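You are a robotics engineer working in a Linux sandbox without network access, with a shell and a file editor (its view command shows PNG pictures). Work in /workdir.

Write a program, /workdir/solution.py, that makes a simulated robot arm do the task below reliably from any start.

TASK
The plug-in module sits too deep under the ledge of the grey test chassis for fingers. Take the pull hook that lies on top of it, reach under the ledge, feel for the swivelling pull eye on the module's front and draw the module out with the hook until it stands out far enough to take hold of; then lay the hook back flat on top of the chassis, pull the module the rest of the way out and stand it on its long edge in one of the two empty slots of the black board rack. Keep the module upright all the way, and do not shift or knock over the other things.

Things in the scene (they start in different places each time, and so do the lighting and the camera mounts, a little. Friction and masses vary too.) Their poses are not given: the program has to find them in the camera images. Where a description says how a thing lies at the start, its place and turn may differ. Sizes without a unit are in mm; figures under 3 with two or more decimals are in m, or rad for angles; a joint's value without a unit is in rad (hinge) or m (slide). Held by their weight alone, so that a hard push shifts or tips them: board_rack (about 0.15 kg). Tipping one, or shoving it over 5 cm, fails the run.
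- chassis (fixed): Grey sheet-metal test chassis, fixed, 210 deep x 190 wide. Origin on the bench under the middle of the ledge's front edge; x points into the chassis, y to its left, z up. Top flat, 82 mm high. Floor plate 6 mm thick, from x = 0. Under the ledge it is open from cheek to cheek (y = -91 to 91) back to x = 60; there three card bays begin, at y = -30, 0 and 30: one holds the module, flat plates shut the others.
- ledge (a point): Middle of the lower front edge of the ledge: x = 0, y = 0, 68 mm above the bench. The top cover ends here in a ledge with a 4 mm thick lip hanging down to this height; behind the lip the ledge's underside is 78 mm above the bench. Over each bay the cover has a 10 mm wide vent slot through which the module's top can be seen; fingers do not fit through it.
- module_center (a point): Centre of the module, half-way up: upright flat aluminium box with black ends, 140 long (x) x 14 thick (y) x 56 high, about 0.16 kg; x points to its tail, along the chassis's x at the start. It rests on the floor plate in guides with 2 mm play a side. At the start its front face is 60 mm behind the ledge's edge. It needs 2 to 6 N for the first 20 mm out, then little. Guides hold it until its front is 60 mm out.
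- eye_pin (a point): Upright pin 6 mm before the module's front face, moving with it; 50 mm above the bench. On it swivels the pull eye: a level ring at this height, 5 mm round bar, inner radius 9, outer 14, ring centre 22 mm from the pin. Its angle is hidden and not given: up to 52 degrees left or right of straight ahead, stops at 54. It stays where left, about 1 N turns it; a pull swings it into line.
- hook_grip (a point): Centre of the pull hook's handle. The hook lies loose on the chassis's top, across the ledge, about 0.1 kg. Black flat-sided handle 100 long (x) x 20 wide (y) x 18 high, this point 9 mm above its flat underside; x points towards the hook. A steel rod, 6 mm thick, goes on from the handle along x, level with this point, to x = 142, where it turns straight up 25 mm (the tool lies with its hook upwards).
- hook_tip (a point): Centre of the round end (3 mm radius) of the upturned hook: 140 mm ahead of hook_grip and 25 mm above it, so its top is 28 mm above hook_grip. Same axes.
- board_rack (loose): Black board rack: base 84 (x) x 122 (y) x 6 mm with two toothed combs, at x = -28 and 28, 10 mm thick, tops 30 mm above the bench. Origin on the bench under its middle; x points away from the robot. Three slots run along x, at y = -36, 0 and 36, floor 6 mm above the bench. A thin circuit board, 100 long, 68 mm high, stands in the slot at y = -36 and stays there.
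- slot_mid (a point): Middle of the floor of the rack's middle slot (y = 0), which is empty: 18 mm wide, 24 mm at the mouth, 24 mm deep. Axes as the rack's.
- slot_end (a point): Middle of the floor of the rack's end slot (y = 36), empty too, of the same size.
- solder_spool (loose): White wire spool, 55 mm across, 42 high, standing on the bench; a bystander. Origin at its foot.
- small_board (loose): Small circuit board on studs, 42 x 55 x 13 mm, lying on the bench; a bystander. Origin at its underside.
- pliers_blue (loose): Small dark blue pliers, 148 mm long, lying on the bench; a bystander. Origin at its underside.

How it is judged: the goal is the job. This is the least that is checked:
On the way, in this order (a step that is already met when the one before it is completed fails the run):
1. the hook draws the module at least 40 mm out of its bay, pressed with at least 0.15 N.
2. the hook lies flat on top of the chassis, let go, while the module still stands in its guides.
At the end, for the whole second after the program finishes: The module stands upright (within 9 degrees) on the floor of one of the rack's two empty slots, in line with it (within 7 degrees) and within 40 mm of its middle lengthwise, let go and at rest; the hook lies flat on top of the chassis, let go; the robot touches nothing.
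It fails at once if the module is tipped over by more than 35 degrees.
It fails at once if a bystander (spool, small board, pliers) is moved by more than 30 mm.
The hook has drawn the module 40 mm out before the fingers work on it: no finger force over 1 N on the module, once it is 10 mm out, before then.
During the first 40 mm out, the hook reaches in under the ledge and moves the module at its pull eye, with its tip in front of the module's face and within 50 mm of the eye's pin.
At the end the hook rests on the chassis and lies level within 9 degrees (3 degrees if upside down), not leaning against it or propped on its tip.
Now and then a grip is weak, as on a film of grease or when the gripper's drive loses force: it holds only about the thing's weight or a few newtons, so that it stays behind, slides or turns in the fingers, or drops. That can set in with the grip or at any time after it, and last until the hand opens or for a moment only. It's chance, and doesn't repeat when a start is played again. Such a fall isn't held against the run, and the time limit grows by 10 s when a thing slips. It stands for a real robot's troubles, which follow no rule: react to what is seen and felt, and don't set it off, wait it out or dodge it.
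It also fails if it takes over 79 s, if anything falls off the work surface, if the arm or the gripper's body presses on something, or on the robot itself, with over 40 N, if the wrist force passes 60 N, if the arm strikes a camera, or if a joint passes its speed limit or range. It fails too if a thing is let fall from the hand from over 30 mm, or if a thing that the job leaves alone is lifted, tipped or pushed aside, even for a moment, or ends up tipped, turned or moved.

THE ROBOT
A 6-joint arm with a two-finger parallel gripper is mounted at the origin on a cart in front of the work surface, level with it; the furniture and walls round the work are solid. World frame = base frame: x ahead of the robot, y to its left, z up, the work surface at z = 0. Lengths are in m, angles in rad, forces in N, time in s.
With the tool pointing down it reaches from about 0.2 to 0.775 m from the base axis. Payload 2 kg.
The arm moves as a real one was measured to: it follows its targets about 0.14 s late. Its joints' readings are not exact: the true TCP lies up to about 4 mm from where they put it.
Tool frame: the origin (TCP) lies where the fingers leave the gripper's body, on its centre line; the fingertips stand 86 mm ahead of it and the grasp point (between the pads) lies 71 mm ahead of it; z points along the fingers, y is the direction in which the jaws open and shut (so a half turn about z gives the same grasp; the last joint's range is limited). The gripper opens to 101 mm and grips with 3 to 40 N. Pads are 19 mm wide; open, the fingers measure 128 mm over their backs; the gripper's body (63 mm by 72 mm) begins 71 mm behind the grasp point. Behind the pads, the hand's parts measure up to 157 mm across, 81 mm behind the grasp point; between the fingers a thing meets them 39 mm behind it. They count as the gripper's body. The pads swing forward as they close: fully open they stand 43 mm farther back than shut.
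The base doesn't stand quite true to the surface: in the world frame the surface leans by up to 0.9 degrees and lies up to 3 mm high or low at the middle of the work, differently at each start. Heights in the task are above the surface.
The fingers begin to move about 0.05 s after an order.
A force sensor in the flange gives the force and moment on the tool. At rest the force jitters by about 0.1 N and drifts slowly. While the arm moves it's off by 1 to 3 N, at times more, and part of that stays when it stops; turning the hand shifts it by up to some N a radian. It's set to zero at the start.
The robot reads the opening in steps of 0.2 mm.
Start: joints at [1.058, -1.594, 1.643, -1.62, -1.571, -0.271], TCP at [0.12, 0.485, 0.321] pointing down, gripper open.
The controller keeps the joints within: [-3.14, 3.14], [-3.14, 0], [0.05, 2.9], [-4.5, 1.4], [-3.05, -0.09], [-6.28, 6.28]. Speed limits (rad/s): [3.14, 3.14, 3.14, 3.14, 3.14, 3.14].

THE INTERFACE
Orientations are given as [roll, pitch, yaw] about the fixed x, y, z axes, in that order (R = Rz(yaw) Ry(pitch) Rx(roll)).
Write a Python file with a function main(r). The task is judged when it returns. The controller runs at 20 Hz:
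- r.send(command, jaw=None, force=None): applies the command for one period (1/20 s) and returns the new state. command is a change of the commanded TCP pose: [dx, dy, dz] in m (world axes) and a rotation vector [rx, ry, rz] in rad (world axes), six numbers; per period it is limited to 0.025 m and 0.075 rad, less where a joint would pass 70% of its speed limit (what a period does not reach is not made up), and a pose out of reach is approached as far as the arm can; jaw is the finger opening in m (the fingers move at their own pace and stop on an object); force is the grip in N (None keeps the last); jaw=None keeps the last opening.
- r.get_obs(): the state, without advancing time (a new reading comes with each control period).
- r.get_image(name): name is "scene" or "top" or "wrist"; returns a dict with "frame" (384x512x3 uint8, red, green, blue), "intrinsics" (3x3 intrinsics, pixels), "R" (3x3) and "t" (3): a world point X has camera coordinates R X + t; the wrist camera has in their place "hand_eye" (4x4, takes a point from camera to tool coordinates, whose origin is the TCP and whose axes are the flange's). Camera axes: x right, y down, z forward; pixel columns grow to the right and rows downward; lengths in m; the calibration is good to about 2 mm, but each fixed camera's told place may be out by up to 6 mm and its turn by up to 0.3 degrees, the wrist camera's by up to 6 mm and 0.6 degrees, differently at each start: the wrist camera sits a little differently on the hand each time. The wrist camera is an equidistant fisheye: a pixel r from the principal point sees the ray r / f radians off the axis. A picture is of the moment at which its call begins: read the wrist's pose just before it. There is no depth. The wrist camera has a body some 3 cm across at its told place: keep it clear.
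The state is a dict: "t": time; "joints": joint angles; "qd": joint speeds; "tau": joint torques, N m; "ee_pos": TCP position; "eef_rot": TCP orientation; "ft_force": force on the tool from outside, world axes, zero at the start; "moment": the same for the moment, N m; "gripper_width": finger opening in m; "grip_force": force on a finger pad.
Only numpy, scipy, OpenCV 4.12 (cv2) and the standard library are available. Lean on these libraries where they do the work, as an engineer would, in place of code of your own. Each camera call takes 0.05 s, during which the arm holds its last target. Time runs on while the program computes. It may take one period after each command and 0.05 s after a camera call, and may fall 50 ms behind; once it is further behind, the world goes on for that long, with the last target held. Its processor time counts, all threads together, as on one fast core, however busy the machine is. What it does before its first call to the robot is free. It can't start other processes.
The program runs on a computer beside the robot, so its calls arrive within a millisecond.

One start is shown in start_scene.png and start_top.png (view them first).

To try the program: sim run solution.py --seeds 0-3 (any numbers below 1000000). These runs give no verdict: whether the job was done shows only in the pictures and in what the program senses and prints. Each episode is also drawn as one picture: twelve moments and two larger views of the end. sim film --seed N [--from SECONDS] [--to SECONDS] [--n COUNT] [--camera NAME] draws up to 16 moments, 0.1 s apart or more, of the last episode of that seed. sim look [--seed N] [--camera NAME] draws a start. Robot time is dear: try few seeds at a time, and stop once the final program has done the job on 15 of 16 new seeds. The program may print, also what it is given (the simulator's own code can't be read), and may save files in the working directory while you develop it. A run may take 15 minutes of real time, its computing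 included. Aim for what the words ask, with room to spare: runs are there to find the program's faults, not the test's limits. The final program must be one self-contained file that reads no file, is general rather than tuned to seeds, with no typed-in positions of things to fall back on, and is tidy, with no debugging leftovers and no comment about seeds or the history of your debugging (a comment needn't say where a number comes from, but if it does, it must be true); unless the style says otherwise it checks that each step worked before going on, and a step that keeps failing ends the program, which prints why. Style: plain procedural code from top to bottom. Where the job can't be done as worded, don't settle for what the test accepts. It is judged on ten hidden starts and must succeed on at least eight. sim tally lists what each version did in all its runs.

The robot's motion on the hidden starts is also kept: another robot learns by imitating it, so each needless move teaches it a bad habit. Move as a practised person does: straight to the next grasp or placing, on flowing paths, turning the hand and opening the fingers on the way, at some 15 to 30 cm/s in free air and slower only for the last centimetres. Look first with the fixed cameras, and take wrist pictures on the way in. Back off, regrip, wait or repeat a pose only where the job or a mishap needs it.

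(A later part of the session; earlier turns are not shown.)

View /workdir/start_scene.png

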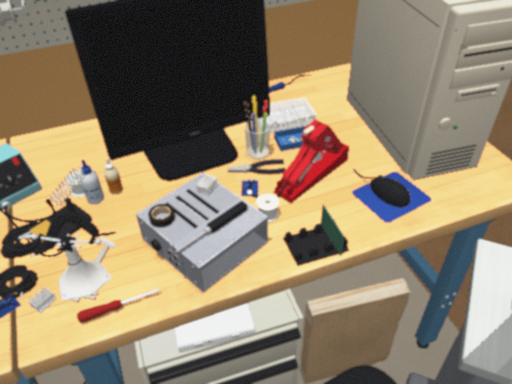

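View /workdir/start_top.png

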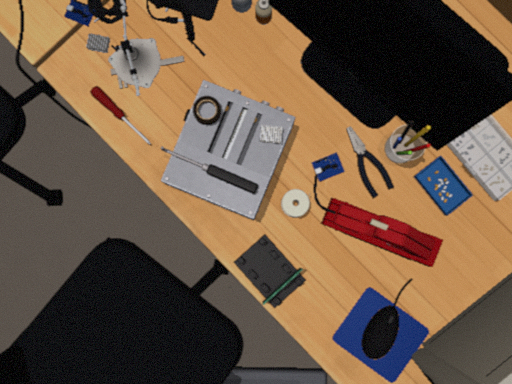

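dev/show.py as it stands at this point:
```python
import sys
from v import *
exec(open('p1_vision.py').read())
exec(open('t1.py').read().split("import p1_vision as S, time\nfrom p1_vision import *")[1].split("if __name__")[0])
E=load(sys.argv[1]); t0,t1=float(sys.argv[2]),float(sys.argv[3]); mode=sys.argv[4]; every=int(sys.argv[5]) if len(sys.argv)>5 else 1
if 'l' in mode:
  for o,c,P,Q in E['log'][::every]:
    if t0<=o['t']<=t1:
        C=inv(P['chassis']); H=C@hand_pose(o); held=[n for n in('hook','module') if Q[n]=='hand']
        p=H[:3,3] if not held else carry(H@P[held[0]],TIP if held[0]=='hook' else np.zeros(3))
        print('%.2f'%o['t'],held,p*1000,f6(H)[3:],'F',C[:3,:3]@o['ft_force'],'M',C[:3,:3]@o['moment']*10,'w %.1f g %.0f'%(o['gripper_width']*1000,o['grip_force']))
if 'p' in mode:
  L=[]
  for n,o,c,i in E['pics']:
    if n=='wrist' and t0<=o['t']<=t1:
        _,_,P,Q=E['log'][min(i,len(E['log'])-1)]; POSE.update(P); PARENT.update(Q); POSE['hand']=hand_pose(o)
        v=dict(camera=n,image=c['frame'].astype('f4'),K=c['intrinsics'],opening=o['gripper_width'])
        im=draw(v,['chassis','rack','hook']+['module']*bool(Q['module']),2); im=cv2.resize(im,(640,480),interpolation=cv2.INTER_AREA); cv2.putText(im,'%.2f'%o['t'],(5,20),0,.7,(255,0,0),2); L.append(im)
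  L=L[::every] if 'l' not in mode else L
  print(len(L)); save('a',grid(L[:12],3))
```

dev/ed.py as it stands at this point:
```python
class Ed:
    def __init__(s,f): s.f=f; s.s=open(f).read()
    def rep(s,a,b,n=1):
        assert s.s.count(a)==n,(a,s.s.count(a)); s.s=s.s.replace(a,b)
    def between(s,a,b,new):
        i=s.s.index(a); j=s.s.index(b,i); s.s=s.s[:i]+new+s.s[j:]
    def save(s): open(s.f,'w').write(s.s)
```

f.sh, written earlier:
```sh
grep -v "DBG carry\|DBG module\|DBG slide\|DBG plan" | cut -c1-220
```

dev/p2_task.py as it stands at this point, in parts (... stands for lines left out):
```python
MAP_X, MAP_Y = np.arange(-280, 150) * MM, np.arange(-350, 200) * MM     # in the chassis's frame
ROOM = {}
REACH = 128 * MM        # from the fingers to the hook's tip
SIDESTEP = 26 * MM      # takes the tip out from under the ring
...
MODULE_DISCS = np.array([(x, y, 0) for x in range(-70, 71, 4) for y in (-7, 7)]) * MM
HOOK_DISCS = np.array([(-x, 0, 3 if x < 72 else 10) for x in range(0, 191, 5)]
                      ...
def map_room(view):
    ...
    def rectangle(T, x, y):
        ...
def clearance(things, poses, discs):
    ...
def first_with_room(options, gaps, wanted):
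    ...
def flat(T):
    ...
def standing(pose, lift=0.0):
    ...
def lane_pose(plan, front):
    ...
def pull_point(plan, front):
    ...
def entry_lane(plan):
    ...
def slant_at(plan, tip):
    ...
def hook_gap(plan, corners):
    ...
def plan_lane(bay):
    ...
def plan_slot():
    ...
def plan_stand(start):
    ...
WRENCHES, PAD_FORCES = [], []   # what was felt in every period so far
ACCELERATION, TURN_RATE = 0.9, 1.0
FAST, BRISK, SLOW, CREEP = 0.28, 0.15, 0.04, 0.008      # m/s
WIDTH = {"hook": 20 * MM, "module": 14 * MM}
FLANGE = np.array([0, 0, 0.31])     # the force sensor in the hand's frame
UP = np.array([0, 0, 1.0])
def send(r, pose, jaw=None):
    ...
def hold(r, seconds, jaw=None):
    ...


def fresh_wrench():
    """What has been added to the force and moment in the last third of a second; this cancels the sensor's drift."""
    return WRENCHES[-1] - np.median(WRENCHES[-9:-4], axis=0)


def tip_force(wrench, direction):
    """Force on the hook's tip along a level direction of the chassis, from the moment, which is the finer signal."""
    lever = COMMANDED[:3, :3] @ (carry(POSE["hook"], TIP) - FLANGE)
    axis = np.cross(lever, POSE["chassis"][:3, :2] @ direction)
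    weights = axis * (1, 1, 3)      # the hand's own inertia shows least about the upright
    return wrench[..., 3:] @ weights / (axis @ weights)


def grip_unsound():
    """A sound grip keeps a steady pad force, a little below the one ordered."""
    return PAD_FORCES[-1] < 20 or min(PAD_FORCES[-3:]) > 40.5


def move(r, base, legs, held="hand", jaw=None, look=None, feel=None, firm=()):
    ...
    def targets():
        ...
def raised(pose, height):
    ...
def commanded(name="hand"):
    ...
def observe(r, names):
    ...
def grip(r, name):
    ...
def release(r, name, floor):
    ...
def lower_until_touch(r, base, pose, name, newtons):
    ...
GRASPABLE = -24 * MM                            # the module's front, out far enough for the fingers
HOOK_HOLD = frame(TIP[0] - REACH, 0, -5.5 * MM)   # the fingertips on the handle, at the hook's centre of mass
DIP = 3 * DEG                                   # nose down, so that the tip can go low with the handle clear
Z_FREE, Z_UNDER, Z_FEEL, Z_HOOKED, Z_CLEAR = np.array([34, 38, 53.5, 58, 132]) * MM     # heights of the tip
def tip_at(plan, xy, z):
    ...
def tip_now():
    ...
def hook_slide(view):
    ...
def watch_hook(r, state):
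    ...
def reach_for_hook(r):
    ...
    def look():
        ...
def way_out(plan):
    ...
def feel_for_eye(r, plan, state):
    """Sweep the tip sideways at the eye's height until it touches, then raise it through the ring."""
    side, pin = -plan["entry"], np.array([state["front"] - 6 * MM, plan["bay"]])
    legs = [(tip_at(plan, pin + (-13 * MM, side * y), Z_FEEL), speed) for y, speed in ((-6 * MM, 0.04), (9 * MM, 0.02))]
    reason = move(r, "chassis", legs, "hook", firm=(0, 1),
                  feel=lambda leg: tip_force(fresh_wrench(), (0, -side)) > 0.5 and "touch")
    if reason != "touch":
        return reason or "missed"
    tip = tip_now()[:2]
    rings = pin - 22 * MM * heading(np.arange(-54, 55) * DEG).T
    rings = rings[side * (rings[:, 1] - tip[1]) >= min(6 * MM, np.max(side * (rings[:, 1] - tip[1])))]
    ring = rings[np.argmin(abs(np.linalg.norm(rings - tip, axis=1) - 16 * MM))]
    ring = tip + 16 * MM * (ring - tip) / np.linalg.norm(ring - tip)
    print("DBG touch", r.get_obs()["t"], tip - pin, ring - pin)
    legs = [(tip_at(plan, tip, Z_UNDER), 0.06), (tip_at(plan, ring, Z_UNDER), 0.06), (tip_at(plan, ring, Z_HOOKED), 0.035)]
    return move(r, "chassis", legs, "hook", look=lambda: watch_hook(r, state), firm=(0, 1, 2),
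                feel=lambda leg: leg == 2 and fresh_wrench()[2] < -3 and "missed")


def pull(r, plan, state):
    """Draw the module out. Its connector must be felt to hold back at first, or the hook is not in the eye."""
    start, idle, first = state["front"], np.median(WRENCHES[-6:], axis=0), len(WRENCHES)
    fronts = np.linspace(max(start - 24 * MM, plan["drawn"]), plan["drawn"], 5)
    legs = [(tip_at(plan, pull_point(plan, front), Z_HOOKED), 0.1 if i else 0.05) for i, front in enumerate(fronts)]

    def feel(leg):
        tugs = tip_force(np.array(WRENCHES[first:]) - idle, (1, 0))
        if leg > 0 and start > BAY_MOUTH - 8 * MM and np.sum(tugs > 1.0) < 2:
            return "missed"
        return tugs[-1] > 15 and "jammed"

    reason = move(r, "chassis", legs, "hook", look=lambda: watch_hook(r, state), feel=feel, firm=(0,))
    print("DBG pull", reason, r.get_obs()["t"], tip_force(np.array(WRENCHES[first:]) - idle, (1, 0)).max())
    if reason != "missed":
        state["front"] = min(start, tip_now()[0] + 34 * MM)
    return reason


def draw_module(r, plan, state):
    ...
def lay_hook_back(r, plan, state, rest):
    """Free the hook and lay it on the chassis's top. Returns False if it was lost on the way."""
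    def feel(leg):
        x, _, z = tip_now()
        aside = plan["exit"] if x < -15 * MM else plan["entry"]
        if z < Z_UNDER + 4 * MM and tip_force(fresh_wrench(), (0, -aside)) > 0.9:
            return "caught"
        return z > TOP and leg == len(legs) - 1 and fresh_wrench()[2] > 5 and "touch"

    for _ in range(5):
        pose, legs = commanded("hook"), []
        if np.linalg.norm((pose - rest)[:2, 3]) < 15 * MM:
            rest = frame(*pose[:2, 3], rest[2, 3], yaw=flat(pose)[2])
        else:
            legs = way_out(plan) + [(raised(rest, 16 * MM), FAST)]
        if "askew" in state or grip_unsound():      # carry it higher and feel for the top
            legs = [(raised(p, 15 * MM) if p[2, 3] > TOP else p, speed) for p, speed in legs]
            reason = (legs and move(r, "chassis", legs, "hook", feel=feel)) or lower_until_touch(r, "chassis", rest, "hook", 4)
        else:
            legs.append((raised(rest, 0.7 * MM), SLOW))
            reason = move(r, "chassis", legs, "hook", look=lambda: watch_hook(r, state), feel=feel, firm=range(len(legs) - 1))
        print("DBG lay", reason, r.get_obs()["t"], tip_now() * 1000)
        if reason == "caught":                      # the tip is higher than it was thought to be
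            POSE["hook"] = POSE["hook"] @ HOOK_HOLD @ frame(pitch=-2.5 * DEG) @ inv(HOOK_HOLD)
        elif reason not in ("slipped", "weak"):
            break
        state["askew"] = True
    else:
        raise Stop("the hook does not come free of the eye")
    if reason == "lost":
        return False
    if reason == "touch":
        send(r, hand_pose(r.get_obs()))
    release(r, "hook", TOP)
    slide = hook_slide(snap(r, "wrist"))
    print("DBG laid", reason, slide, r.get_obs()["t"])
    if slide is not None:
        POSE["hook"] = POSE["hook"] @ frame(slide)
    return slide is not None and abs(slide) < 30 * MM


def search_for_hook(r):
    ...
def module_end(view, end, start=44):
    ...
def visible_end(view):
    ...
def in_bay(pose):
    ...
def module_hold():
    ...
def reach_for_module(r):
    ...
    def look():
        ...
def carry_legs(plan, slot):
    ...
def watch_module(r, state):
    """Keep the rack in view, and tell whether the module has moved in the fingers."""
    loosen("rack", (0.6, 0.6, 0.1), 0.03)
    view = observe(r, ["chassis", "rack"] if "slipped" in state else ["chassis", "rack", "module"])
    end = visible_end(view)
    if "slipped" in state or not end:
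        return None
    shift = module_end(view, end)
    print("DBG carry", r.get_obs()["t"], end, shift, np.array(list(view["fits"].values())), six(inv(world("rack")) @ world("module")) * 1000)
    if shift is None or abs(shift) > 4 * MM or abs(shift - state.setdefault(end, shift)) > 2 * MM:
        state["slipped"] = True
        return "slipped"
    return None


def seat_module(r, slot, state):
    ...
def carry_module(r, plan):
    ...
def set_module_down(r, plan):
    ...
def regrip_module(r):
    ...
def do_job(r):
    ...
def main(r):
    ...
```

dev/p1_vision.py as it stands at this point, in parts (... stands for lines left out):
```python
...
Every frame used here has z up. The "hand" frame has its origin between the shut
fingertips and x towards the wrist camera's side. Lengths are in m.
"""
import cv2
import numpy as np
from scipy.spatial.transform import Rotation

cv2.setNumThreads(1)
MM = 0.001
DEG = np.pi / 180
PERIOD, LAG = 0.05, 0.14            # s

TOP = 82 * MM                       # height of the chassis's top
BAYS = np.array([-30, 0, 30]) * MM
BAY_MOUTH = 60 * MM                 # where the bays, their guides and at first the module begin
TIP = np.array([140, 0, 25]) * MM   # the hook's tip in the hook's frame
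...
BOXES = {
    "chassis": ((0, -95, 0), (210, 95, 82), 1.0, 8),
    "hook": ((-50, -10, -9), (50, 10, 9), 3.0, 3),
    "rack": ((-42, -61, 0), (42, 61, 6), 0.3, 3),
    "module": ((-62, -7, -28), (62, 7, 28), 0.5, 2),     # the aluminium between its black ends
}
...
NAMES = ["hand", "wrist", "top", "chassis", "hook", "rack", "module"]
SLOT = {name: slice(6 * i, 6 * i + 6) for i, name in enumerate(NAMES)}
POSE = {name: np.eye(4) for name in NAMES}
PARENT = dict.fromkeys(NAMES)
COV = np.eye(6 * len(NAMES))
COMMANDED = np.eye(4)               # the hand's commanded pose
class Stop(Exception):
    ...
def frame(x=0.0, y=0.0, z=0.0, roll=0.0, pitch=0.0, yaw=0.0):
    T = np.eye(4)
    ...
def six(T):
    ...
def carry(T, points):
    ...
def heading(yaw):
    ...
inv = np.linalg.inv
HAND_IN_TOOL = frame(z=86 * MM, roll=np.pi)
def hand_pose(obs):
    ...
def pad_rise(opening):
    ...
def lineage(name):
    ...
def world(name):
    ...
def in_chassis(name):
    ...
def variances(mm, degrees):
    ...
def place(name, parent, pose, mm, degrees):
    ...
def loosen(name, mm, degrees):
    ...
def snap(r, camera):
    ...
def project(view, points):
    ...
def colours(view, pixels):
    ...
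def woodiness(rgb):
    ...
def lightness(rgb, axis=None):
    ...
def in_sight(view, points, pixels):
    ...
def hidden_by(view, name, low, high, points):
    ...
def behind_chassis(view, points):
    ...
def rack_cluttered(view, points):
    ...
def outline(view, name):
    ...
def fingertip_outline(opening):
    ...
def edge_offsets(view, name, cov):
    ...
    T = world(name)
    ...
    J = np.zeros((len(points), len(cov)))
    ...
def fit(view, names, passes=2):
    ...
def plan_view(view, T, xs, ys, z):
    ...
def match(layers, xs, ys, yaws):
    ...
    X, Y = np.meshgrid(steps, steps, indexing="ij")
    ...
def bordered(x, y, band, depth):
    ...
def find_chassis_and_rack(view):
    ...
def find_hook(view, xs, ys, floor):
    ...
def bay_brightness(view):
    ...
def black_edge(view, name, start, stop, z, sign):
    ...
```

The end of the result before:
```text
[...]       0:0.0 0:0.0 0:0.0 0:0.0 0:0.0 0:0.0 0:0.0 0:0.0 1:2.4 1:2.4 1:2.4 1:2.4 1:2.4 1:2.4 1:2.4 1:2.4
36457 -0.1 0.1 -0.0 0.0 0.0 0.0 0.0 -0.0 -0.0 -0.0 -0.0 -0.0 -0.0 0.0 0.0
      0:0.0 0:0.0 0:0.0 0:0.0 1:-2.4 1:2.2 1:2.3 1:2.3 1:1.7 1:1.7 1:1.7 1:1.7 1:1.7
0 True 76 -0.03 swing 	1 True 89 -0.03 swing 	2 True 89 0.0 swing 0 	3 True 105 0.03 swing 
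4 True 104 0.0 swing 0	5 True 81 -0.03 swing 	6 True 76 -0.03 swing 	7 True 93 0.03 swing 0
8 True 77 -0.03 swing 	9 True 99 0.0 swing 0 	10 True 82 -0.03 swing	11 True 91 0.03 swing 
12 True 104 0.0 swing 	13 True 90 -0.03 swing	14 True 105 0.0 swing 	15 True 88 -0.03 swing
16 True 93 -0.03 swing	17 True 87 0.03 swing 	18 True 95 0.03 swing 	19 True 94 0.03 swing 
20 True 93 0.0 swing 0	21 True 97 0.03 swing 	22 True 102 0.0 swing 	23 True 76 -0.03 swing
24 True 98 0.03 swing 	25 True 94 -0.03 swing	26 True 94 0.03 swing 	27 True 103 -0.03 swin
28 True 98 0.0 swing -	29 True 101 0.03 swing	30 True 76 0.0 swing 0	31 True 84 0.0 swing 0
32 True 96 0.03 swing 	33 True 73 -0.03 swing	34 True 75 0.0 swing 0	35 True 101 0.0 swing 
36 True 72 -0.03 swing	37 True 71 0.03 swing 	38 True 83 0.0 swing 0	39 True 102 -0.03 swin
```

```bash
cd /workdir/dev && sed -i 's/abs(shift) > 4 \* MM or/abs(shift) > 6 * MM or/' p2_task.py && cat > sep.sh <<'E'
#!/bin/bash
# usage: sep.sh "seed seed" [extra.py]  (one version per seed, so that the tally is per seed)
cd /workdir/dev
for s in $1; do
 (cat p1_vision.py p2_task.py rec.py; [ -n "$2" ] && cat $2; echo "# $s $RANDOM") | sed 's/^cv2.setNumThreads(1)/cv2.setNumThreads(1); np.set_printoptions(precision=3,suppress=True,linewidth=250,legacy="1.25")/' > try_$s.py
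 (cd ..; sim run dev/try_$s.py --seeds $s > dev/out_$s.txt 2>&1) &
done; wait
for s in $1; do cat out_$s.txt; rm try_$s.py; done > last.txt; cat last.txt; cd ..; sim tally | tail -$(( $(echo $1 | wc -w) + 1 ))
E
chmod +x sep.sh; ./sep.sh "12 48 49 58" | grep -v "DBG carry\|DBG module\|DBG slide" | cut -c1-220
```

```text
seed 12: ran (27.37 s, 0.12 s of it while the program computed)
  peaks (forces smoothed over 0.04 s; joint_speed as a share of its limit): {'wrist_N': 11.25, 'joint_speed': 0.42}
  printed:
    REC 9390
    DBG plan {'bay': 0.0, 'swing': -0.15707963267948966, 'drawn': -0.028, 'pivot': 0, 'slant': -0.5235987755982988, 'entry': 1, 'exit': 1} 0.0034710485488176346 0.009596970424056054
    DBG touch 9.3667 [-0.013 -0.003] [-0.013 -0.019]
    DBG pull None 12.4167 1.97361297347974
    DBG lay None 16.5167 [  5.644  92.631 116.683]
    DBG laid None 7.688092300284665e-06 16.9167
    DBG seat 25.0167 [ 0.044 -0.021  1.716 -0.005  0.069 -0.059]
    DBG end {'rack': 1.0, 'module': 1.0} 0.0002261982382697758 0.03596302031897186 0.14546415499217505 0.00011327192847105749 26.0167
    The module stands in the rack's end slot and the hook lies on the chassis.
seed 12 drawn, picture: /workdir/pics/film_67_12.png
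1 run
seed 48: ran (26.61 s, 0.16 s of it while the program computed)
  peaks (forces smoothed over 0.04 s; joint_speed as a share of its limit): {'wrist_N': 8.46, 'joint_speed': 0.42}
  printed:
    REC 42477
    DBG plan {'bay': 0.0, 'swing': -0.10471975511965978, 'drawn': -0.028, 'pivot': 0, 'slant': -0.4363323129985824, 'entry': 1, 'exit': 1} 0.008931162767112255 0.013597007617354393
    DBG touch 9.0083 [-0.013  0.002] [-0.017 -0.014]
    DBG pull None 11.9583 2.119872497168165
    DBG lay touch 15.9083 [ 30.721 100.218 116.574]
    DBG laid touch -0.0008245079192266189 16.3583
    DBG seat 24.2583 [-0.113 -0.014 -0.539 -0.026  0.359 -0.04 ]
    DBG end {'rack': 1.0, 'module': 1.0} -0.006173908511157095 0.03530860726778201 0.10887303741028398 0.0002731624002316906 25.2583
    The module stands in the rack's end slot and the hook lies on the chassis.
seed 48 drawn, picture: /workdir/pics/film_66_48.png
1 run
seed 49: ran (23.37 s, 0.12 s of it while the program computed)
  peaks (forces smoothed over 0.04 s; joint_speed as a share of its limit): {'wrist_N': 6.56, 'joint_speed': 0.35}
  printed:
    REC 24768
    DBG plan {'bay': -0.03, 'swing': 0.10471975511965978, 'drawn': -0.028, 'pivot': 1, 'slant': 0.2617993877991494, 'entry': -1, 'exit': -1} 0.008705034852027893 0.006435126170516014
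    DBG touch 7.575 [-0.013 -0.003] [-0.018  0.012]
    DBG pull None 10.525 2.3364387701862066
    DBG lay None 13.675 [ 76.996 116.935 116.649]
    DBG laid None 0.00025947929413271 14.075
    DBG seat 21.025 [-0.149 -0.021 -0.596 -0.046  0.533 -0.002]
    DBG end {'rack': 1.0, 'module': 1.0} 0.0002604676322382968 0.03616697570188421 0.13294436780945074 0.00012010285676132071 22.025
    The module stands in the rack's end slot and the hook lies on the chassis.
seed 49 drawn, picture: /workdir/pics/film_65_49.png
1 run
seed 58: ran (25.66 s, 0.16 s of it while the program computed)
  peaks (forces smoothed over 0.04 s; joint_speed as a share of its limit): {'wrist_N': 9.9, 'joint_speed': 0.43}
  printed:
    REC 4817
    DBG plan {'bay': -0.03, 'swing': -0.13962634015954636, 'drawn': -0.028, 'pivot': 0, 'slant': -0.5235987755982988, 'entry': 1, 'exit': 1} 0.001529406988993287 0.00947096061706543
    DBG touch 8.8583 [-0.013 -0.002] [-0.013 -0.018]
    DBG pull None 11.9083 1.4974576084378926
    DBG lay None 15.4083 [ 87.265  90.588 116.69 ]
    DBG laid None 4.1371119632898966e-05 15.8083
    DBG seat 23.3083 [ 0.111  0.012 -0.713  0.016 -0.304 -0.027]
    DBG end {'rack': 1.0, 'module': 1.0} 0.0006031193012948632 0.03504763596642091 0.11906874656892501 0.00010115588774503692 24.3083
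    The module stands in the rack's end slot and the hook lies on the chassis.
seed 58 drawn, picture: /workdir/pics/film_68_58.png
1 run
version 12, dev/try_58.py: 1 runs, on seeds 58; peak wrist force 10 N, highest fall 0 mm, largest shift of a thing to be left alone 0 mm
version 13, dev/try_48.py: 1 runs, on seeds 48; peak wrist force 8 N, highest fall 0 mm, largest shift of a thing to be left alone 0 mm
version 14, dev/try_12.py: 1 runs, on seeds 12; peak wrist force 11 N, highest fall 0 mm, largest shift of a thing to be left alone 0 mm
version 15, dev/try_49.py: 1 runs, on seeds 49; peak wrist force 7 N, highest fall 0 mm, largest shift of a thing to be left alone 0 mm
The program as it stands hasn't run.
```

```bash
cd /workdir/dev && python3 show.py 4817 9.6 12 l 1 | cut -c1-170; python3 show.py 42477 15.2 16.3 l 1 | cut -c1-170
```

```text
9.61 ['hook'] [ 40.99 -46.37  38.84] [ -0.03   2.96 -30.  ] F [-13.18   6.45  -0.93] M [-3.29 -5.09 -2.21] w 18.3 g 36
9.66 ['hook'] [ 40.98 -47.42  40.16] [ -0.03   2.97 -30.  ] F [-13.01   6.78  -0.78] M [-3.26 -5.11 -2.1 ] w 18.3 g 36
9.71 ['hook'] [ 41.01 -47.96  41.87] [ -0.02   2.97 -30.01] F [-12.83   7.02  -0.59] M [-2.98 -5.15 -2.22] w 18.3 g 36
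9.81 ['hook'] [ 41.06 -48.37  45.11] [ -0.     2.93 -30.  ] F [-12.19   6.65  -1.04] M [-2.62 -5.28 -2.13] w 18.3 g 36
9.86 ['hook'] [ 40.99 -48.48  46.38] [ -0.01   2.94 -30.  ] F [-13.46   6.77  -1.64] M [-2.77 -5.19 -2.24] w 18.3 g 36
9.91 ['hook'] [ 40.95 -48.49  48.03] [ -0.02   2.96 -30.  ] F [-13.69   6.35  -1.45] M [-2.75 -5.18 -2.15] w 18.3 g 36
9.96 ['hook'] [ 40.99 -48.51  50.03] [ -0.02   2.96 -30.  ] F [-13.05   6.91  -0.93] M [-2.82 -5.23 -2.19] w 18.3 g 36
10.01 ['hook'] [ 41.01 -48.5   52.05] [ -0.01   2.96 -30.  ] F [-12.97   6.69  -0.66] M [-2.74 -5.31 -2.09] w 18.3 g 36
10.06 ['hook'] [ 41.04 -48.49  53.95] [ -0.01   2.97 -30.  ] F [-12.25   6.41  -0.58] M [-2.64 -4.98 -2.04] w 18.3 g 36
10.16 ['hook'] [ 41.08 -48.54  56.71] [  0.     2.92 -30.01] F [-12.56   6.87  -0.11] M [-2.81 -5.05 -2.06] w 18.3 g 36
10.21 ['hook'] [ 41.06 -48.52  57.32] [  0.     2.93 -30.  ] F [-13.02   6.68  -0.64] M [-2.59 -5.3  -2.13] w 18.3 g 36
10.26 ['hook'] [ 40.96 -48.45  57.64] [ -0.     2.94 -30.  ] F [-12.82   6.64  -0.79] M [-2.87 -5.35 -2.17] w 18.3 g 36
10.31 ['hook'] [ 40.64 -48.29  57.8 ] [ -0.     2.94 -30.01] F [-12.5    6.43  -0.76] M [-3.09 -5.79 -2.22] w 18.3 g 36
10.36 ['hook'] [ 39.8  -47.82  57.88] [ -0.01   2.94 -30.01] F [-12.57   6.4   -1.07] M [-2.92 -5.75 -2.22] w 18.3 g 36
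10.46 ['hook'] [ 37.03 -46.3   57.81] [ -0.01   2.95 -30.  ] F [-12.9    6.46  -0.23] M [-2.84 -5.19 -2.11] w 18.3 g 36
10.51 ['hook'] [ 35.63 -45.44  57.84] [ -0.01   2.95 -30.  ] F [-12.5    6.41  -0.04] M [-3.08 -5.57 -2.09] w 18.3 g 36
10.56 ['hook'] [ 33.61 -44.27  57.8 ] [ -0.01   2.95 -30.01] F [-11.64   5.62  -0.94] M [-4.26 -8.79 -1.77] w 18.3 g 36
10.61 ['hook'] [ 31.34 -42.85  57.9 ] [ -0.01   2.94 -30.01] F [-10.8    6.68  -0.49] M [-3.82 -8.22 -1.8 ] w 18.3 g 36
10.66 ['hook'] [ 28.99 -41.34  57.97] [  0.     2.93 -30.  ] F [-10.4    6.52  -0.52] M [-3.07 -8.59 -1.48] w 18.3 g 36
10.76 ['hook'] [ 25.06 -38.81  58.1 ] [  0.     2.93 -30.  ] F [-11.44   6.1   -0.63] M [-3.71 -8.74 -1.7 ] w 18.3 g 36
10.81 ['hook'] [ 23.38 -37.85  58.08] [ -0.     2.93 -30.  ] F [-12.05   5.29  -0.81] M [-3.97 -9.77 -1.78] w 18.3 g 36
10.86 ['hook'] [ 21.21 -36.62  58.01] [ -0.01   2.94 -30.01] F [-11.44   5.31  -0.55] M [-4.1  -9.34 -1.73] w 18.3 g 36
10.91 ['hook'] [ 18.78 -35.13  58.02] [ -0.     2.94 -30.01] F [-11.75   5.85   0.3 ] M [-4.1  -9.74 -1.8 ] w 18.3 g 36
10.96 ['hook'] [ 16.34 -33.63  58.06] [ -0.     2.94 -30.01] F [-10.39   5.97  -0.18] M [-4.36 -9.45 -1.87] w 18.3 g 36
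11.06 ['hook'] [ 12.29 -31.1   58.18] [ -0.     2.94 -30.  ] F [-11.55   6.5   -0.62] M [-4.83 -9.68 -2.  ] w 18.3 g 36
11.11 ['hook'] [ 10.6  -30.13  58.17] [ -0.01   2.94 -30.01] F [-10.47   5.89  -0.14] M [-5.15 -9.35 -1.98] w 18.3 g 36
11.16 ['hook'] [  8.31 -28.91  58.04] [ -0.02   2.95 -30.02] F [-11.33   5.33  -1.09] M [-5.39 -7.38 -2.47] w 18.3 g 36
11.21 ['hook'] [  5.56 -27.41  58.  ] [ -0.02   2.96 -30.02] F [-11.62   5.08   0.42] M [-5.38 -7.61 -2.52] w 18.3 g 36
11.26 ['hook'] [  2.22 -25.85  57.99] [ -0.02   2.96 -30.02] F [-11.45   5.44  -0.04] M [-5.51 -7.6  -2.6 ] w 18.3 g 36
11.31 ['hook'] [ -1.68 -24.3   58.  ] [ -0.02   2.96 -30.02] F [-11.44   5.86  -0.37] M [-5.6  -7.55 -2.66] w 18.3 g 36
11.41 ['hook'] [ -9.47 -21.58  58.06] [ -0.03   2.97 -30.01] F [-12.08   5.31  -0.22] M [-5.81 -7.17 -2.69] w 18.3 g 36
11.46 ['hook'] [-12.88 -20.43  58.1 ] [ -0.03   2.95 -30.01] F [-9.66  4.84 -0.47] M [-6.17 -8.65 -2.58] w 18.3 g 36
11.51 ['hook'] [-17.43 -18.95  58.09] [ -0.02   2.95 -30.02] F [-11.31   4.49   0.18] M [-6.26 -8.66 -2.74] w 18.3 g 36
11.56 ['hook'] [-22.8  -17.3   58.04] [ -0.02   2.95 -30.02] F [-11.35   4.89  -0.11] M [-6.23 -8.05 -2.71] w 18.3 g 36
11.61 ['hook'] [-28.31 -15.78  58.06] [ -0.02   2.95 -30.02] F [-11.03   4.27  -0.11] M [-6.11 -8.   -2.84] w 18.3 g 36
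11.66 ['hook'] [-33.59 -14.53  58.05] [ -0.02   2.95 -30.01] F [-10.75   4.98  -1.63] M [-6.45 -8.38 -2.66] w 18.3 g 36
11.76 ['hook'] [-42.61 -12.62  58.11] [ -0.04   2.95 -30.  ] F [-11.25   4.2    0.79] M [-7.03 -8.8  -2.82] w 18.3 g 36
11.81 ['hook'] [-46.25 -11.92  58.17] [ -0.03   2.94 -30.01] F [-10.96   5.51   0.13] M [ -7.62 -10.28  -2.92] w 18.3 g 36
11.86 ['hook'] [-50.52 -11.09  58.16] [ -0.03   2.94 -30.02] F [-11.13   4.89  -0.54] M [-6.73 -9.14 -2.48] w 18.3 g 36
11.91 ['hook'] [-54.3  -10.29  58.08] [ -0.03   2.95 -30.01] F [-11.9    5.62  -0.62] M [-5.46 -7.19 -2.42] w 18.3 g 36
11.96 ['hook'] [-56.68  -9.78  58.06] [ -0.02   2.96 -30.  ] F [-12.86   5.74  -0.33] M [-4.51 -7.06 -2.26] w 18.3 g 36
15.26 ['hook'] [ 36.95 115.16 132.14] [ 0.05  0.26 83.72] F [-0.64  0.03 -0.33] M [ 0.14 -0.35  0.01] w 18.1 g 35
15.31 ['hook'] [ 35.8  113.39 132.14] [ 0.05  0.21 86.01] F [-1.12  1.22 -0.48] M [0.88 0.77 0.04] w 18.1 g 35
15.36 ['hook'] [ 34.49 110.93 132.1 ] [ 0.04  0.16 88.79] F [-0.36  0.96 -2.2 ] M [ 0.44 -0.07  0.01] w 18.1 g 35
15.41 ['hook'] [ 33.35 107.96 131.78] [ 0.02  0.11 91.59] F [-0.36  0.26 -0.9 ] M [-0.18 -0.87  0.01] w 18.1 g 35
15.46 ['hook'] [ 32.48 105.17 131.03] [ 0.01  0.07 93.9 ] F [-0.95  0.12 -1.4 ] M [-0.32 -1.46  0.06] w 18.1 g 35
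15.56 ['hook'] [ 31.54 101.61 128.93] [ 0.03  0.03 96.54] F [ 0.03 -0.51 -0.9 ] M [-0.15 -0.65  0.09] w 18.1 g 35
15.61 ['hook'] [ 31.26 100.9  127.73] [ 0.02  0.02 97.12] F [ 0.29  0.02 -0.34] M [-0.02 -0.55 -0.02] w 18.1 g 35
15.66 ['hook'] [ 31.08 100.55 126.  ] [ 0.01  0.02 97.45] F [ 0.08  0.07 -0.67] M [ 0.11 -0.37 -0.03] w 18.1 g 35
15.71 ['hook'] [ 30.91 100.41 123.82] [ 0.01  0.01 97.62] F [-0.05 -0.04 -1.05] M [ 0.25 -0.04  0.02] w 18.1 g 35
15.76 ['hook'] [ 30.78 100.34 121.57] [ 0.02  0.01 97.72] F [-0.32  0.9  -0.69] M [ 0.03 -0.04 -0.07] w 18.1 g 35
15.81 ['hook'] [ 30.66 100.31 119.62] [ 0.03  0.   97.77] F [ 0.01  0.24 -0.75] M [ 0.15 -0.09 -0.01] w 18.1 g 35
15.91 ['hook'] [ 30.92 100.16 117.64] [-0.01  0.01 97.8 ] F [-2.39 -0.64  8.49] M [ 0.08  5.13 -0.09] w 18.1 g 36
15.96 ['hook'] [ 31.08 100.21 117.63] [-0.06  0.01 97.81] F [-2.37 -0.25  8.82] M [-0.39  5.1  -0.11] w 18.1 g 37
16.01 ['hook'] [ 31.11 100.2  117.69] [-0.07  0.02 97.81] F [-1.31 -0.18  4.39] M [ 0.29  0.89 -0.04] w 18.1 g 36
16.06 ['hook'] [ 31.12 100.19 117.74] [-0.06  0.01 97.81] F [ 0.13 -0.01  1.92] M [ 0.97 -2.13 -0.18] w 18.1 g 36
16.11 ['hook'] [ 31.1  100.2  117.75] [-0.05  0.01 97.8 ] F [-0.1  -0.16  1.33] M [ 1.03 -1.85  0.06] w 18.1 g 36
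16.16 ['hook'] [ 30.96 100.18 117.66] [-0.02  0.01 97.8 ] F [-0.37 -0.11 -0.55] M [ 0.24 -0.11  0.03] w 23.3 g 0
16.21 ['hook'] [ 30.93 100.17 117.62] [-0.01  0.01 97.8 ] F [-0.39 -0.21 -0.29] M [ 0.15 -0.14  0.  ] w 29.6 g 0
16.26 ['hook'] [ 30.93 100.15 117.62] [-0.01  0.01 97.8 ] F [-0.44  0.09 -0.24] M [ 0.22 -0.13 -0.02] w 35.9 g 0
```

```bash
cd /workdir/dev && python3 - <<'E'
from ed import Ed
e=Ed('p2_task.py')
e.between('def tip_force','def grip_unsound','''def tip_force(wrench, axis):
    """Force on the hook's tip along the chassis's x (axis 0) or y (axis 1), from the moment, which is the finer signal."""
    lever = COMMANDED[:3, :3] @ (carry(POSE["hook"], TIP) - FLANGE)
    per_newton = np.cross(lever, POSE["chassis"][:3, axis])
    weights = per_newton * (1, 1, 3 if axis else 0)     # a push from the side shows best about the upright
    return wrench[..., 3:] @ weights / (per_newton @ weights)


''')
e.rep('tip_force(fresh_wrench(), (0, -side)) > 0.5','-side * tip_force(fresh_wrench(), 1) > 0.5')
e.rep('tip_force(fresh_wrench(), (0, -aside)) > 0.9','-aside * tip_force(fresh_wrench(), 1) > 0.9')
e.rep('- idle, (1, 0))','- idle, 0)',2)
e.rep('np.sum(tugs > 1.0) < 2','np.sum(tugs > 0.7) < 3')
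e.save()
E
cat > w2.py <<'E'
_st = {}
def _tag(r): return r.f.name.split("_")[-1][:-4]
_send = _Rec.send
def _s(s, c, jaw=None, force=None):
    t = s.r.get_obs()["t"]
    if _tag(s) == "39297" and PARENT["hook"] == "hand" and jaw is None:
        t0 = _st.setdefault("t0", t)
        if 0.95 < t - t0 < 1.2: jaw = 0.024
        elif 1.2 <= t - t0 < 1.3: jaw = 0.0
    return _send(s, c, jaw, force)
_Rec.send = _s
_lay, _feel, _pull = lay_hook_back, feel_for_eye, pull
def lay_hook_back(r, plan, state, rest):
    if _tag(r) == "36481" and not _st.get("p"):
        _st["p"] = 1; POSE["hook"] = POSE["hook"] @ HOOK_HOLD @ frame(pitch=6.5 * DEG) @ inv(HOOK_HOLD)
    return _lay(r, plan, state, rest)
def feel_for_eye(r, plan, state):
    if _tag(r) in ("40756", "48863") and not _st.get("p"):
        _st["p"] = 1
        return move(r, "chassis", [(tip_at(plan, (36 * MM, entry_lane(plan)), Z_HOOKED), 0.05), (tip_at(plan, (10 * MM, entry_lane(plan)), Z_HOOKED), 0.05), (tip_at(plan, (8 * MM, plan["bay"]), Z_HOOKED), 0.05)], "hook")
    return _feel(r, plan, state)
def pull(r, plan, state):
    if _tag(r) == "48863" and not _st.get("q"):
        _st["q"] = 1; state["front"] = 20 * MM
    return _pull(r, plan, state)
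E
./sep.sh "5 8 9 2" w2.py | sh f.sh
```

```text
seed 5: ran (7.87 s, 0.23 s of it while the program computed)
  peaks (forces smoothed over 0.04 s; joint_speed as a share of its limit): {'wrist_N': 5.2, 'joint_speed': 0.41}
  printed:
    REC 39297
    DBG lay lost 5.5167 [ 52.142  71.409 143.464]
    Stopped: the hook slipped from the fingers and is not to be found
seed 5 drawn, picture: /workdir/pics/film_71_5.png
1 run
seed 8: stopped at 12.57 s: the force at the wrist passed 60 N (12.57 s, 0.14 s of it while the program computed)
  peaks (forces smoothed over 0.04 s; joint_speed as a share of its limit): {'wrist_N': 60.27, 'joint_speed': 0.4}
  printed:
    REC 36481
    DBG touch 7.9917 [-0.013  0.004] [-0.019 -0.011]
    DBG pull None 10.9917 1.9784497587342387
    Stopped: the hand has run into something
seed 8 drawn, picture: /workdir/pics/film_70_8.png
1 run
seed 9: ran (28.82 s, 0.27 s of it while the program computed)
  peaks (forces smoothed over 0.04 s; joint_speed as a share of its limit): {'wrist_N': 11.61, 'joint_speed': 0.4}
  printed:
    REC 40756
    DBG pull missed 9.6667 0.5277207896962793
    The hook missed the eye.
    DBG touch 12.5667 [-0.013  0.001] [-0.016 -0.015]
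    DBG pull None 15.6167 2.315664729463387
    DBG lay None 19.1167 [ 19.981 118.229 116.72 ]
    DBG laid None -0.00012258041685112887 19.5167
    DBG seat 26.4667 [-0.017  0.017 -1.22  -0.002  0.05  -0.008]
    DBG end {'rack': 0.9743589743589743, 'module': 1.0} 0.00015535721750133125 0.03590664350492201 0.04442017256449679 -6.677774137220638e-05 27.4667
    The module stands in the rack's end slot and the hook lies on the chassis.
seed 9 drawn, picture: /workdir/pics/film_69_9.png
1 run
seed 2: ran (40.63 s, 0.12 s of it while the program computed)
  peaks (forces smoothed over 0.04 s; joint_speed as a share of its limit): {'wrist_N': 9.4, 'joint_speed': 0.42}
  printed:
    REC 48863
    DBG pull None 10.475 0.2750207747690616
    DBG lay None 13.825 [ 44.837  95.872 116.678]
    DBG laid None 0.0003986594365342029 14.225
    Taking a new grip on the hook (the module does not stand out).
    DBG touch 24.775 [-0.013  0.002] [-0.017 -0.014]
    DBG pull None 27.875 1.7487297182736958
    DBG lay None 31.175 [ 44.895  95.834 116.708]
    DBG laid None 0.00011332659942192436 31.575
    DBG seat 38.275 [-0.055 -0.009  0.328  0.016  0.196 -0.075]
    DBG end {'rack': 1.0, 'module': 0.9925373134328358} -0.00018028389359371622 0.03565247920536052 -0.1459208137229726 -1.2062512653017167e-06 39.275
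    The module stands in the rack's end slot and the hook lies on the chassis.
seed 2 drawn, picture: /workdir/pics/film_72_2.png
1 run
version 16, dev/try_5.py: 1 runs, on seeds 5; peak wrist force 5 N, highest fall 562 mm, largest shift of a thing to be left alone 0 mm
version 17, dev/try_8.py: 1 runs, on seeds 8; peak wrist force 60 N, highest fall 0 mm, largest shift of a thing to be left alone 0 mm
version 18, dev/try_9.py: 1 runs, on seeds 9; peak wrist force 12 N, highest fall 0 mm, largest shift of a thing to be left alone 0 mm
version 19, dev/try_2.py: 1 runs, on seeds 2; peak wrist force 9 N, highest fall 0 mm, largest shift of a thing to be left alone 0 mm
The program as it stands hasn't run.
```

```bash
cd /workdir/dev && python3 show.py 36481 10.9 13 l 1 | cut -c1-170; python3 show.py 39297 4.2 8 lp 2 | cut -c1-170; cd ..; sim film --seed 5 --from 4.6 --to 6.2 --n 12 --camera scene
```

```text
10.94 ['hook'] [-70.32 -29.95  57.98] [-0.    2.99  0.01] F [-4.22  9.6  -0.52] M [ 0.22 -1.2  -1.05] w 18.3 g 36
10.99 ['hook'] [-73.18 -29.95  58.02] [-0.    2.99  0.01] F [-3.23 10.37 -0.32] M [ 0.09 -1.6  -1.16] w 18.3 g 36
11.04 ['hook'] [-73.51 -29.96  43.19] [-0.    2.99  0.01] F [-3.78 10.   -0.75] M [ 0.15 -1.35 -0.96] w 18.3 g 36
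11.09 ['hook'] [-74.74 -30.    43.17] [-0.    2.95  0.  ] F [-3.14  9.69 -0.85] M [ 0.05 -1.68 -1.07] w 18.3 g 36
11.14 ['hook'] [-75.24 -29.98  43.04] [0.   2.76 0.  ] F [-2.82  9.91 -1.  ] M [ 0.06 -2.38 -1.  ] w 18.3 g 36
11.19 ['hook'] [-75.35 -29.98  42.54] [ 0.   2.3 -0. ] F [-3.05  9.98  0.04] M [-0.05 -2.49 -1.14] w 18.3 g 36
11.29 ['hook'] [-75.84 -30.    40.36] [-0.01  1.06  0.  ] F [-3.34 10.01  0.07] M [-0.12 -0.79 -1.08] w 18.3 g 36
11.34 ['hook'] [-75.6  -29.98  39.5 ] [-0.   0.3 -0. ] F [-2.29  8.81  0.04] M [ 0.11 -2.05 -1.08] w 18.3 g 36
11.39 ['hook'] [-75.45 -29.94  38.13] [-0.  -0.7 -0. ] F [-3.08  9.16 -1.19] M [-0.41 -1.76 -1.1 ] w 18.3 g 36
11.44 ['hook'] [-75.74 -29.47  36.38] [-0.01 -1.7  -0.  ] F [-4.23  9.36 -1.31] M [-0.87 -0.4  -1.18] w 18.3 g 36
11.49 ['hook'] [-76.19 -28.19  34.96] [-0.02 -2.44 -0.  ] F [-3.44  8.56 -1.86] M [-1.12  0.55 -1.14] w 18.3 g 36
11.59 ['hook'] [-76.29 -23.97  34.1 ] [-0.01 -3.2   0.  ] F [-3.5   9.16 -0.84] M [-0.59  0.21 -1.14] w 18.3 g 36
11.64 ['hook'] [-76.31 -21.68  33.9 ] [-0.02 -3.34 -0.  ] F [-3.38  8.43 -1.75] M [-1.08  0.65 -1.23] w 18.3 g 36
11.69 ['hook'] [-76.27 -18.49  33.92] [-0.02 -3.41 -0.01] F [-4.02  8.41 -1.89] M [-0.71  0.65 -1.3 ] w 18.3 g 36
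11.74 ['hook'] [-76.29 -14.81  34.6 ] [-0.01 -3.45 -0.01] F [-3.59  9.2  -1.51] M [-0.06  0.73 -1.15] w 18.3 g 36
11.79 ['hook'] [-76.34 -11.4   36.42] [-0.02 -3.45 -0.  ] F [-3.45  8.87 -2.05] M [ 0.28  1.13 -1.05] w 18.3 g 36
11.84 ['hook'] [-76.44  -8.69  40.1 ] [-0.02 -3.43  0.  ] F [-3.88  9.8  -2.65] M [-0.23  0.8  -1.45] w 18.3 g 36
11.94 ['hook'] [-76.03  -5.49  52.11] [-0.01 -3.5   0.  ] F [-2.82  9.35 -3.33] M [-2.08  0.36 -2.38] w 18.3 g 36
11.99 ['hook'] [-76.39  -4.96  58.84] [-0.04 -3.42  0.  ] F [-3.06  9.44 -6.01] M [-2.92  1.65 -2.28] w 18.3 g 36
12.04 ['hook'] [-76.3   -4.46  69.34] [-0.04 -3.38  0.04] F [-3.29  8.98 -6.07] M [-1.59  5.22 -1.77] w 18.3 g 36
12.09 ['hook'] [-75.69  -3.89  81.96] [-0.04 -3.38  0.19] F [-4.01  9.71 -6.76] M [-2.4   7.29 -2.03] w 18.3 g 35
12.14 ['hook'] [-74.14  -2.87  94.61] [-0.03 -3.46  0.58] F [-5.42  8.86 -4.64] M [-3.89  6.3  -2.78] w 18.3 g 35
12.19 ['hook'] [-71.87  -1.36 105.35] [-0.03 -3.52  1.26] F [-4.91  7.73 -4.17] M [-5.09  8.92 -3.72] w 18.3 g 36
12.29 ['hook'] [-65.77   2.78 119.69] [-0.02 -3.61  3.2 ] F [-6.58  8.25 -2.94] M [-4.28 14.25 -2.82] w 18.3 g 36
12.34 ['hook'] [-62.18   5.64 123.49] [-0.02 -3.6   4.52] F [-10.77   8.57  -2.07] M [-3.35 23.78 -2.17] w 18.3 g 36
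12.39 ['hook'] [-55.92  10.28 126.75] [-0.01 -3.67  6.66] F [-9.61  7.75 -3.2 ] M [-2.61 24.86 -1.87] w 18.3 g 36
12.44 ['hook'] [-47.62  16.29 129.03] [ 0.   -3.8   9.43] F [-7.37  8.47 -4.  ] M [ 0.91 16.17 -0.1 ] w 18.3 g 35
12.49 ['hook'] [-39.74  22.46 129.63] [ 0.01 -3.78 12.43] F [-37.4    2.    11.18] M [-19.73 114.64   0.83] w 18.3 g 37
12.54 ['hook'] [-34.73  27.88 127.83] [ 0.03 -3.4  15.3 ] F [-67.68  -7.99  26.43] M [-51.3  208.56   1.68] w 18.3 g 39
4.22 ['hook'] [ 70.62  89.11 115.97] [-0.04 -0.01 81.02] F [ 0.5  -0.26  4.21] M [-0.72  1.9   0.17] w 18.3 g 37
4.32 ['hook'] [ 70.47  89.06 116.13] [-0.    0.01 81.02] F [ 1.04 -0.04 -1.52] M [ 0.18 -0.52  0.13] w 18.3 g 36
4.47 ['hook'] [ 70.73  90.62 119.37] [-0.    0.09 80.99] F [ 0.64  1.29 -1.54] M [ 0.61 -0.55 -0.08] w 18.3 g 36
4.57 ['hook'] [ 70.65  90.3  124.85] [-0.01  0.1  80.23] F [ 2.05  0.33 -1.11] M [-0.28 -2.08  0.18] w 18.3 g 36
4.67 ['hook'] [ 70.2   90.2  129.25] [-0.02  0.17 77.66] F [ 2.92  0.62 -1.34] M [-0.06 -2.35  0.31] w 18.3 g 36
4.82 ['hook'] [ 68.73  90.03 131.47] [-0.03  0.38 72.12] F [ 2.45  0.39 -2.65] M [-0.24 -3.06  0.05] w 18.3 g 36
4.92 ['hook'] [ 67.01  88.88 131.59] [-0.02  0.62 66.23] F [ 1.69  0.92 -2.47] M [ 0.42 -1.26  0.06] w 18.3 g 36
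5.02 ['hook'] [ 64.26  86.48 131.7 ] [-0.02  0.86 59.93] F [ 2.65  1.71 -2.34] M [ 0.94 -1.85 -0.31] w 18.3 g 36
5.17 ['hook'] [ 60.38  81.87 131.72] [-0.11  1.11 52.42] F [ 5.23  0.38 -0.77] M [ 0.26 -3.82 -0.11] w 18.3 g 36
5.27 ['hook'] [ 56.35  76.5  131.79] [-0.09  1.33 46.33] F [ 3.28  0.78 -0.2 ] M [ 0.94 -1.78 -0.41] w 24.1 g 0
5.37 ['hook'] [ 52.54  72.6  132.37] [-0.09  1.49 42.34] F [ 3.41  0.79 -0.52] M [ 0.98 -1.71 -0.63] w 24.1 g 0
5.47 ['hook'] [ 51.51  71.12 135.05] [-0.1   1.55 41.08] F [ 4.17  0.29 -1.38] M [ 0.36 -2.9  -0.4 ] w 18.9 g 0
5.57 ['hook'] [ 51.68  70.91 139.6 ] [-0.11  1.54 41.02] F [ 4.5   0.15 -0.62] M [ 0.43 -3.07 -0.55] w 6.3 g 0
5.67 ['hook'] [ 51.99  71.24 143.6 ] [-0.1   1.49 41.32] F [ 3.93  0.1  -1.37] M [ 0.48 -3.04 -0.43] w 17.6 g 0
5.77 ['hook'] [ 51.91  71.21 151.73] [-0.07  1.27 41.42] F [ 3.61  0.65 -0.67] M [ 0.42 -2.74 -0.34] w 30.4 g 0
5.87 ['hook'] [ 51.91  71.13 165.54] [-0.04  0.81 41.45] F [3.64 0.25 0.18] M [ 0.84 -2.59 -0.85] w 41.6 g 0
5.97 ['hook'] [ 51.17  70.41 180.81] [-0.02  0.34 41.46] F [3.77 0.32 0.29] M [ 0.92 -3.34 -0.72] w 42.0 g 0
6.07 ['hook'] [ 47.38  67.02 194.49] [-0.01  0.1  41.47] F [ 4.83 -0.12  0.18] M [ 0.39 -3.19 -0.36] w 42.0 g 0
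6.17 ['hook'] [ 41.31  61.64 206.77] [-0.    0.03 41.47] F [ 4.09  0.8  -0.13] M [ 0.37 -2.68 -0.58] w 42.0 g 0
6.27 ['hook'] [ 34.51  55.67 218.62] [ 0.    0.01 41.47] F [ 3.34  1.37 -1.4 ] M [ 0.26 -2.78 -0.68] w 42.0 g 0
6.37 ['hook'] [ 27.93  49.83 229.96] [-0.01 -0.01 41.47] F [ 3.92  0.52 -0.27] M [-0.31 -2.1  -0.61] w 42.0 g 0
6.58 [] [-75.33 -40.96 209.47] [-0.06 -0.06 41.45] F [4.12 0.26 0.01] M [-0.02 -2.47 -0.51] w 42.0 g 0
4
picture: /workdir/pics/part_2_5.png
```

View /workdir/pics/part_2_5.png

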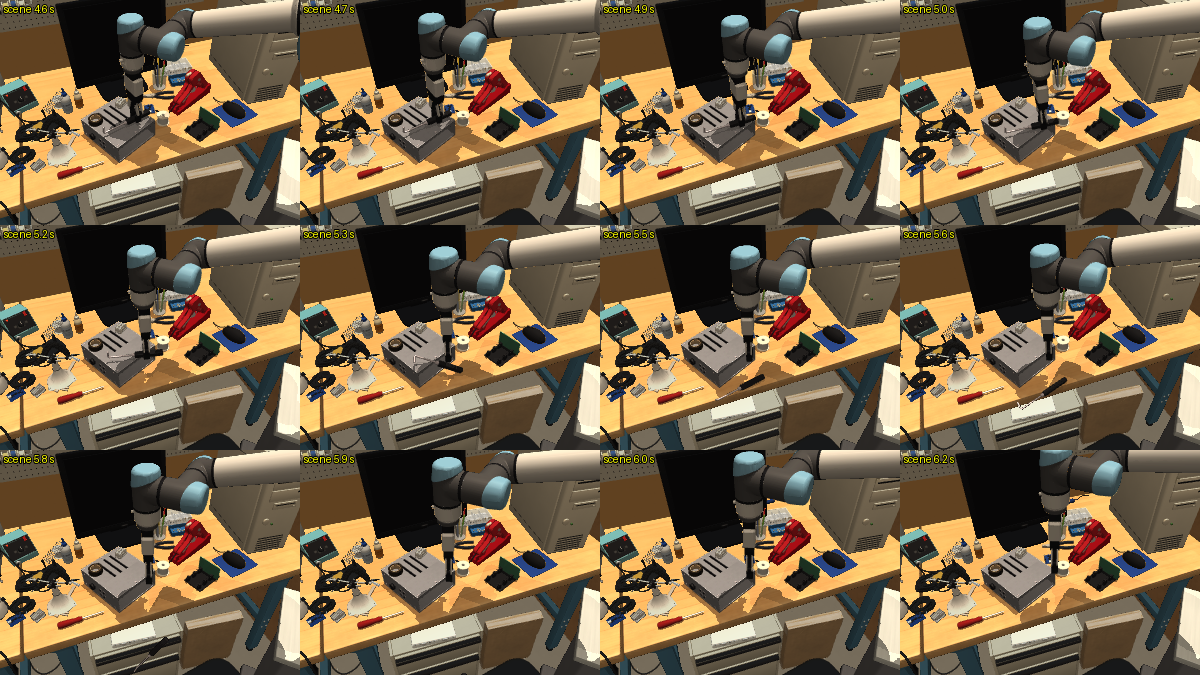

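```bash
cd /workdir/dev && python3 - <<'E'
from ed import Ed
e=Ed('p2_task.py')
e.between('def lay_hook_back','    if reason == "lost":\n        return False','''def lay_hook_back(r, plan, state, rest):
    """Free the hook and lay it on the chassis's top. Returns False if it was lost on the way."""
    def feel(leg):
        (x, _, z), wrench = tip_now(), fresh_wrench()
        if leg >= len(out):
            return leg == len(legs) - 1 and wrench[2] > 5 and "touch"
        aside = plan["exit"] if x < -15 * MM else plan["entry"]
        held_back = z < Z_UNDER + 4 * MM and -aside * tip_force(wrench, 1) > 0.9
        held_down = Z_HOOKED + 6 * MM < z < Z_CLEAR - 5 * MM and x < 0 and tip_force(wrench, 0) < -1.2
        return (held_back or held_down) and "caught"

    for _ in range(5):
        pose, out, legs = commanded("hook"), [], []
        if np.linalg.norm((pose - rest)[:2, 3]) < 15 * MM:
            rest = frame(*pose[:2, 3], rest[2, 3], yaw=flat(pose)[2])
        else:
            out = way_out(plan)
            legs = out + [(raised(rest, 16 * MM), FAST)]
        if "askew" in state or grip_unsound():      # carry it higher and feel for the top
            legs = [(raised(p, 15 * MM) if p[2, 3] > TOP else p, speed) for p, speed in legs]
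            reason = (legs and move(r, "chassis", legs, "hook", feel=feel)) or lower_until_touch(r, "chassis", rest, "hook", 4)
        else:
            legs.append((raised(rest, 0.7 * MM), SLOW))
            reason = move(r, "chassis", legs, "hook", look=lambda: watch_hook(r, state), feel=feel, firm=range(len(legs) - 1))
        print("DBG lay", reason, r.get_obs()["t"], tip_now() * 1000)
        if reason == "caught":                      # the tip is higher than it was thought to be
            POSE["hook"] = POSE["hook"] @ HOOK_HOLD @ frame(pitch=-2.5 * DEG) @ inv(HOOK_HOLD)
            move(r, "chassis", [(tip_at(plan, tip_now()[:2], Z_UNDER), BRISK)], "hook")
        elif reason not in ("slipped", "weak"):
            break
        state["askew"] = True
    else:
        raise Stop("the hook does not come free of the eye")
''')
e.save()
E
sed -i 's/0.95 < t - t0 < 1.2:/0.45 < t - t0 < 0.7:/; s/1.2 <= t - t0 < 1.3/0.7 <= t - t0 < 0.8/' w2.py; ./sep.sh "5 8" w2.py | sh f.sh
```

```text
seed 5: ran (27.55 s, 0.15 s of it while the program computed)
  peaks (forces smoothed over 0.04 s; joint_speed as a share of its limit): {'wrist_N': 13.01, 'joint_speed': 0.42}
  printed:
    REC 39297
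    DBG lay lost 5.05 [ 66.658  88.775 141.252]
    Taking a new grip on the hook (lost).
    DBG touch 11.85 [-0.013  0.006] [-0.02  -0.009]
    DBG pull None 14.8 2.749387182205037
    DBG lay None 18.0 [ 70.454  89.225 116.623]
    DBG laid None 0.00028090374132867877 18.4
    DBG seat 25.2 [ 0.025  0.012  0.001  0.007 -0.009  0.02 ]
    DBG end {'rack': 1.0, 'module': 1.0} 0.00016516644461751773 0.035855277821768894 0.036924627862965916 -6.094269787845974e-05 26.2
    The module stands in the rack's end slot and the hook lies on the chassis.
seed 5 drawn, picture: /workdir/pics/film_74_5.png
1 run
seed 8: ran (34.23 s, 0.12 s of it while the program computed)
  peaks (forces smoothed over 0.04 s; joint_speed as a share of its limit): {'wrist_N': 50.97, 'joint_speed': 0.4}
  printed:
    REC 36481
    DBG touch 8.025 [-0.013  0.004] [-0.019 -0.011]
    DBG pull None 11.025 1.9212105676720248
    DBG lay caught 12.075 [-74.729  -3.089 102.502]
    DBG lay caught 12.975 [-75.89    2.139  34.   ]
    DBG lay caught 13.925 [-77.05   10.865  34.   ]
    DBG lay None 17.825 [ 79.081 110.761 123.824]
    DBG laid None -0.000989262960663865 18.225
    Taking a new grip on the hook (the module does not stand out).
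    DBG touch 27.775 [-0.013  0.004] [-0.019 -0.011]
    DBG lay caught 28.825 [ 35.143 -32.611  38.   ]
    DBG lay caught 29.725 [ 33.983 -23.875  38.   ]
    DBG lay caught 30.625 [ 32.824 -15.143  38.   ]
    DBG lay caught 31.475 [31.664 -9.908 38.   ]
    DBG lay caught 32.325 [30.505 -4.676 38.   ]
    Stopped: the hook does not come free of the eye
seed 8 drawn, picture: /workdir/pics/film_73_8.png
1 run
version 20, dev/try_5.py: 1 runs, on seeds 5; peak wrist force 13 N, highest fall 8 mm, largest shift of a thing to be left alone 0 mm
version 21, dev/try_8.py: 1 runs, on seeds 8; peak wrist force 51 N, highest fall 1 mm, largest shift of a thing to be left alone 0 mm
The program as it stands hasn't run.
```

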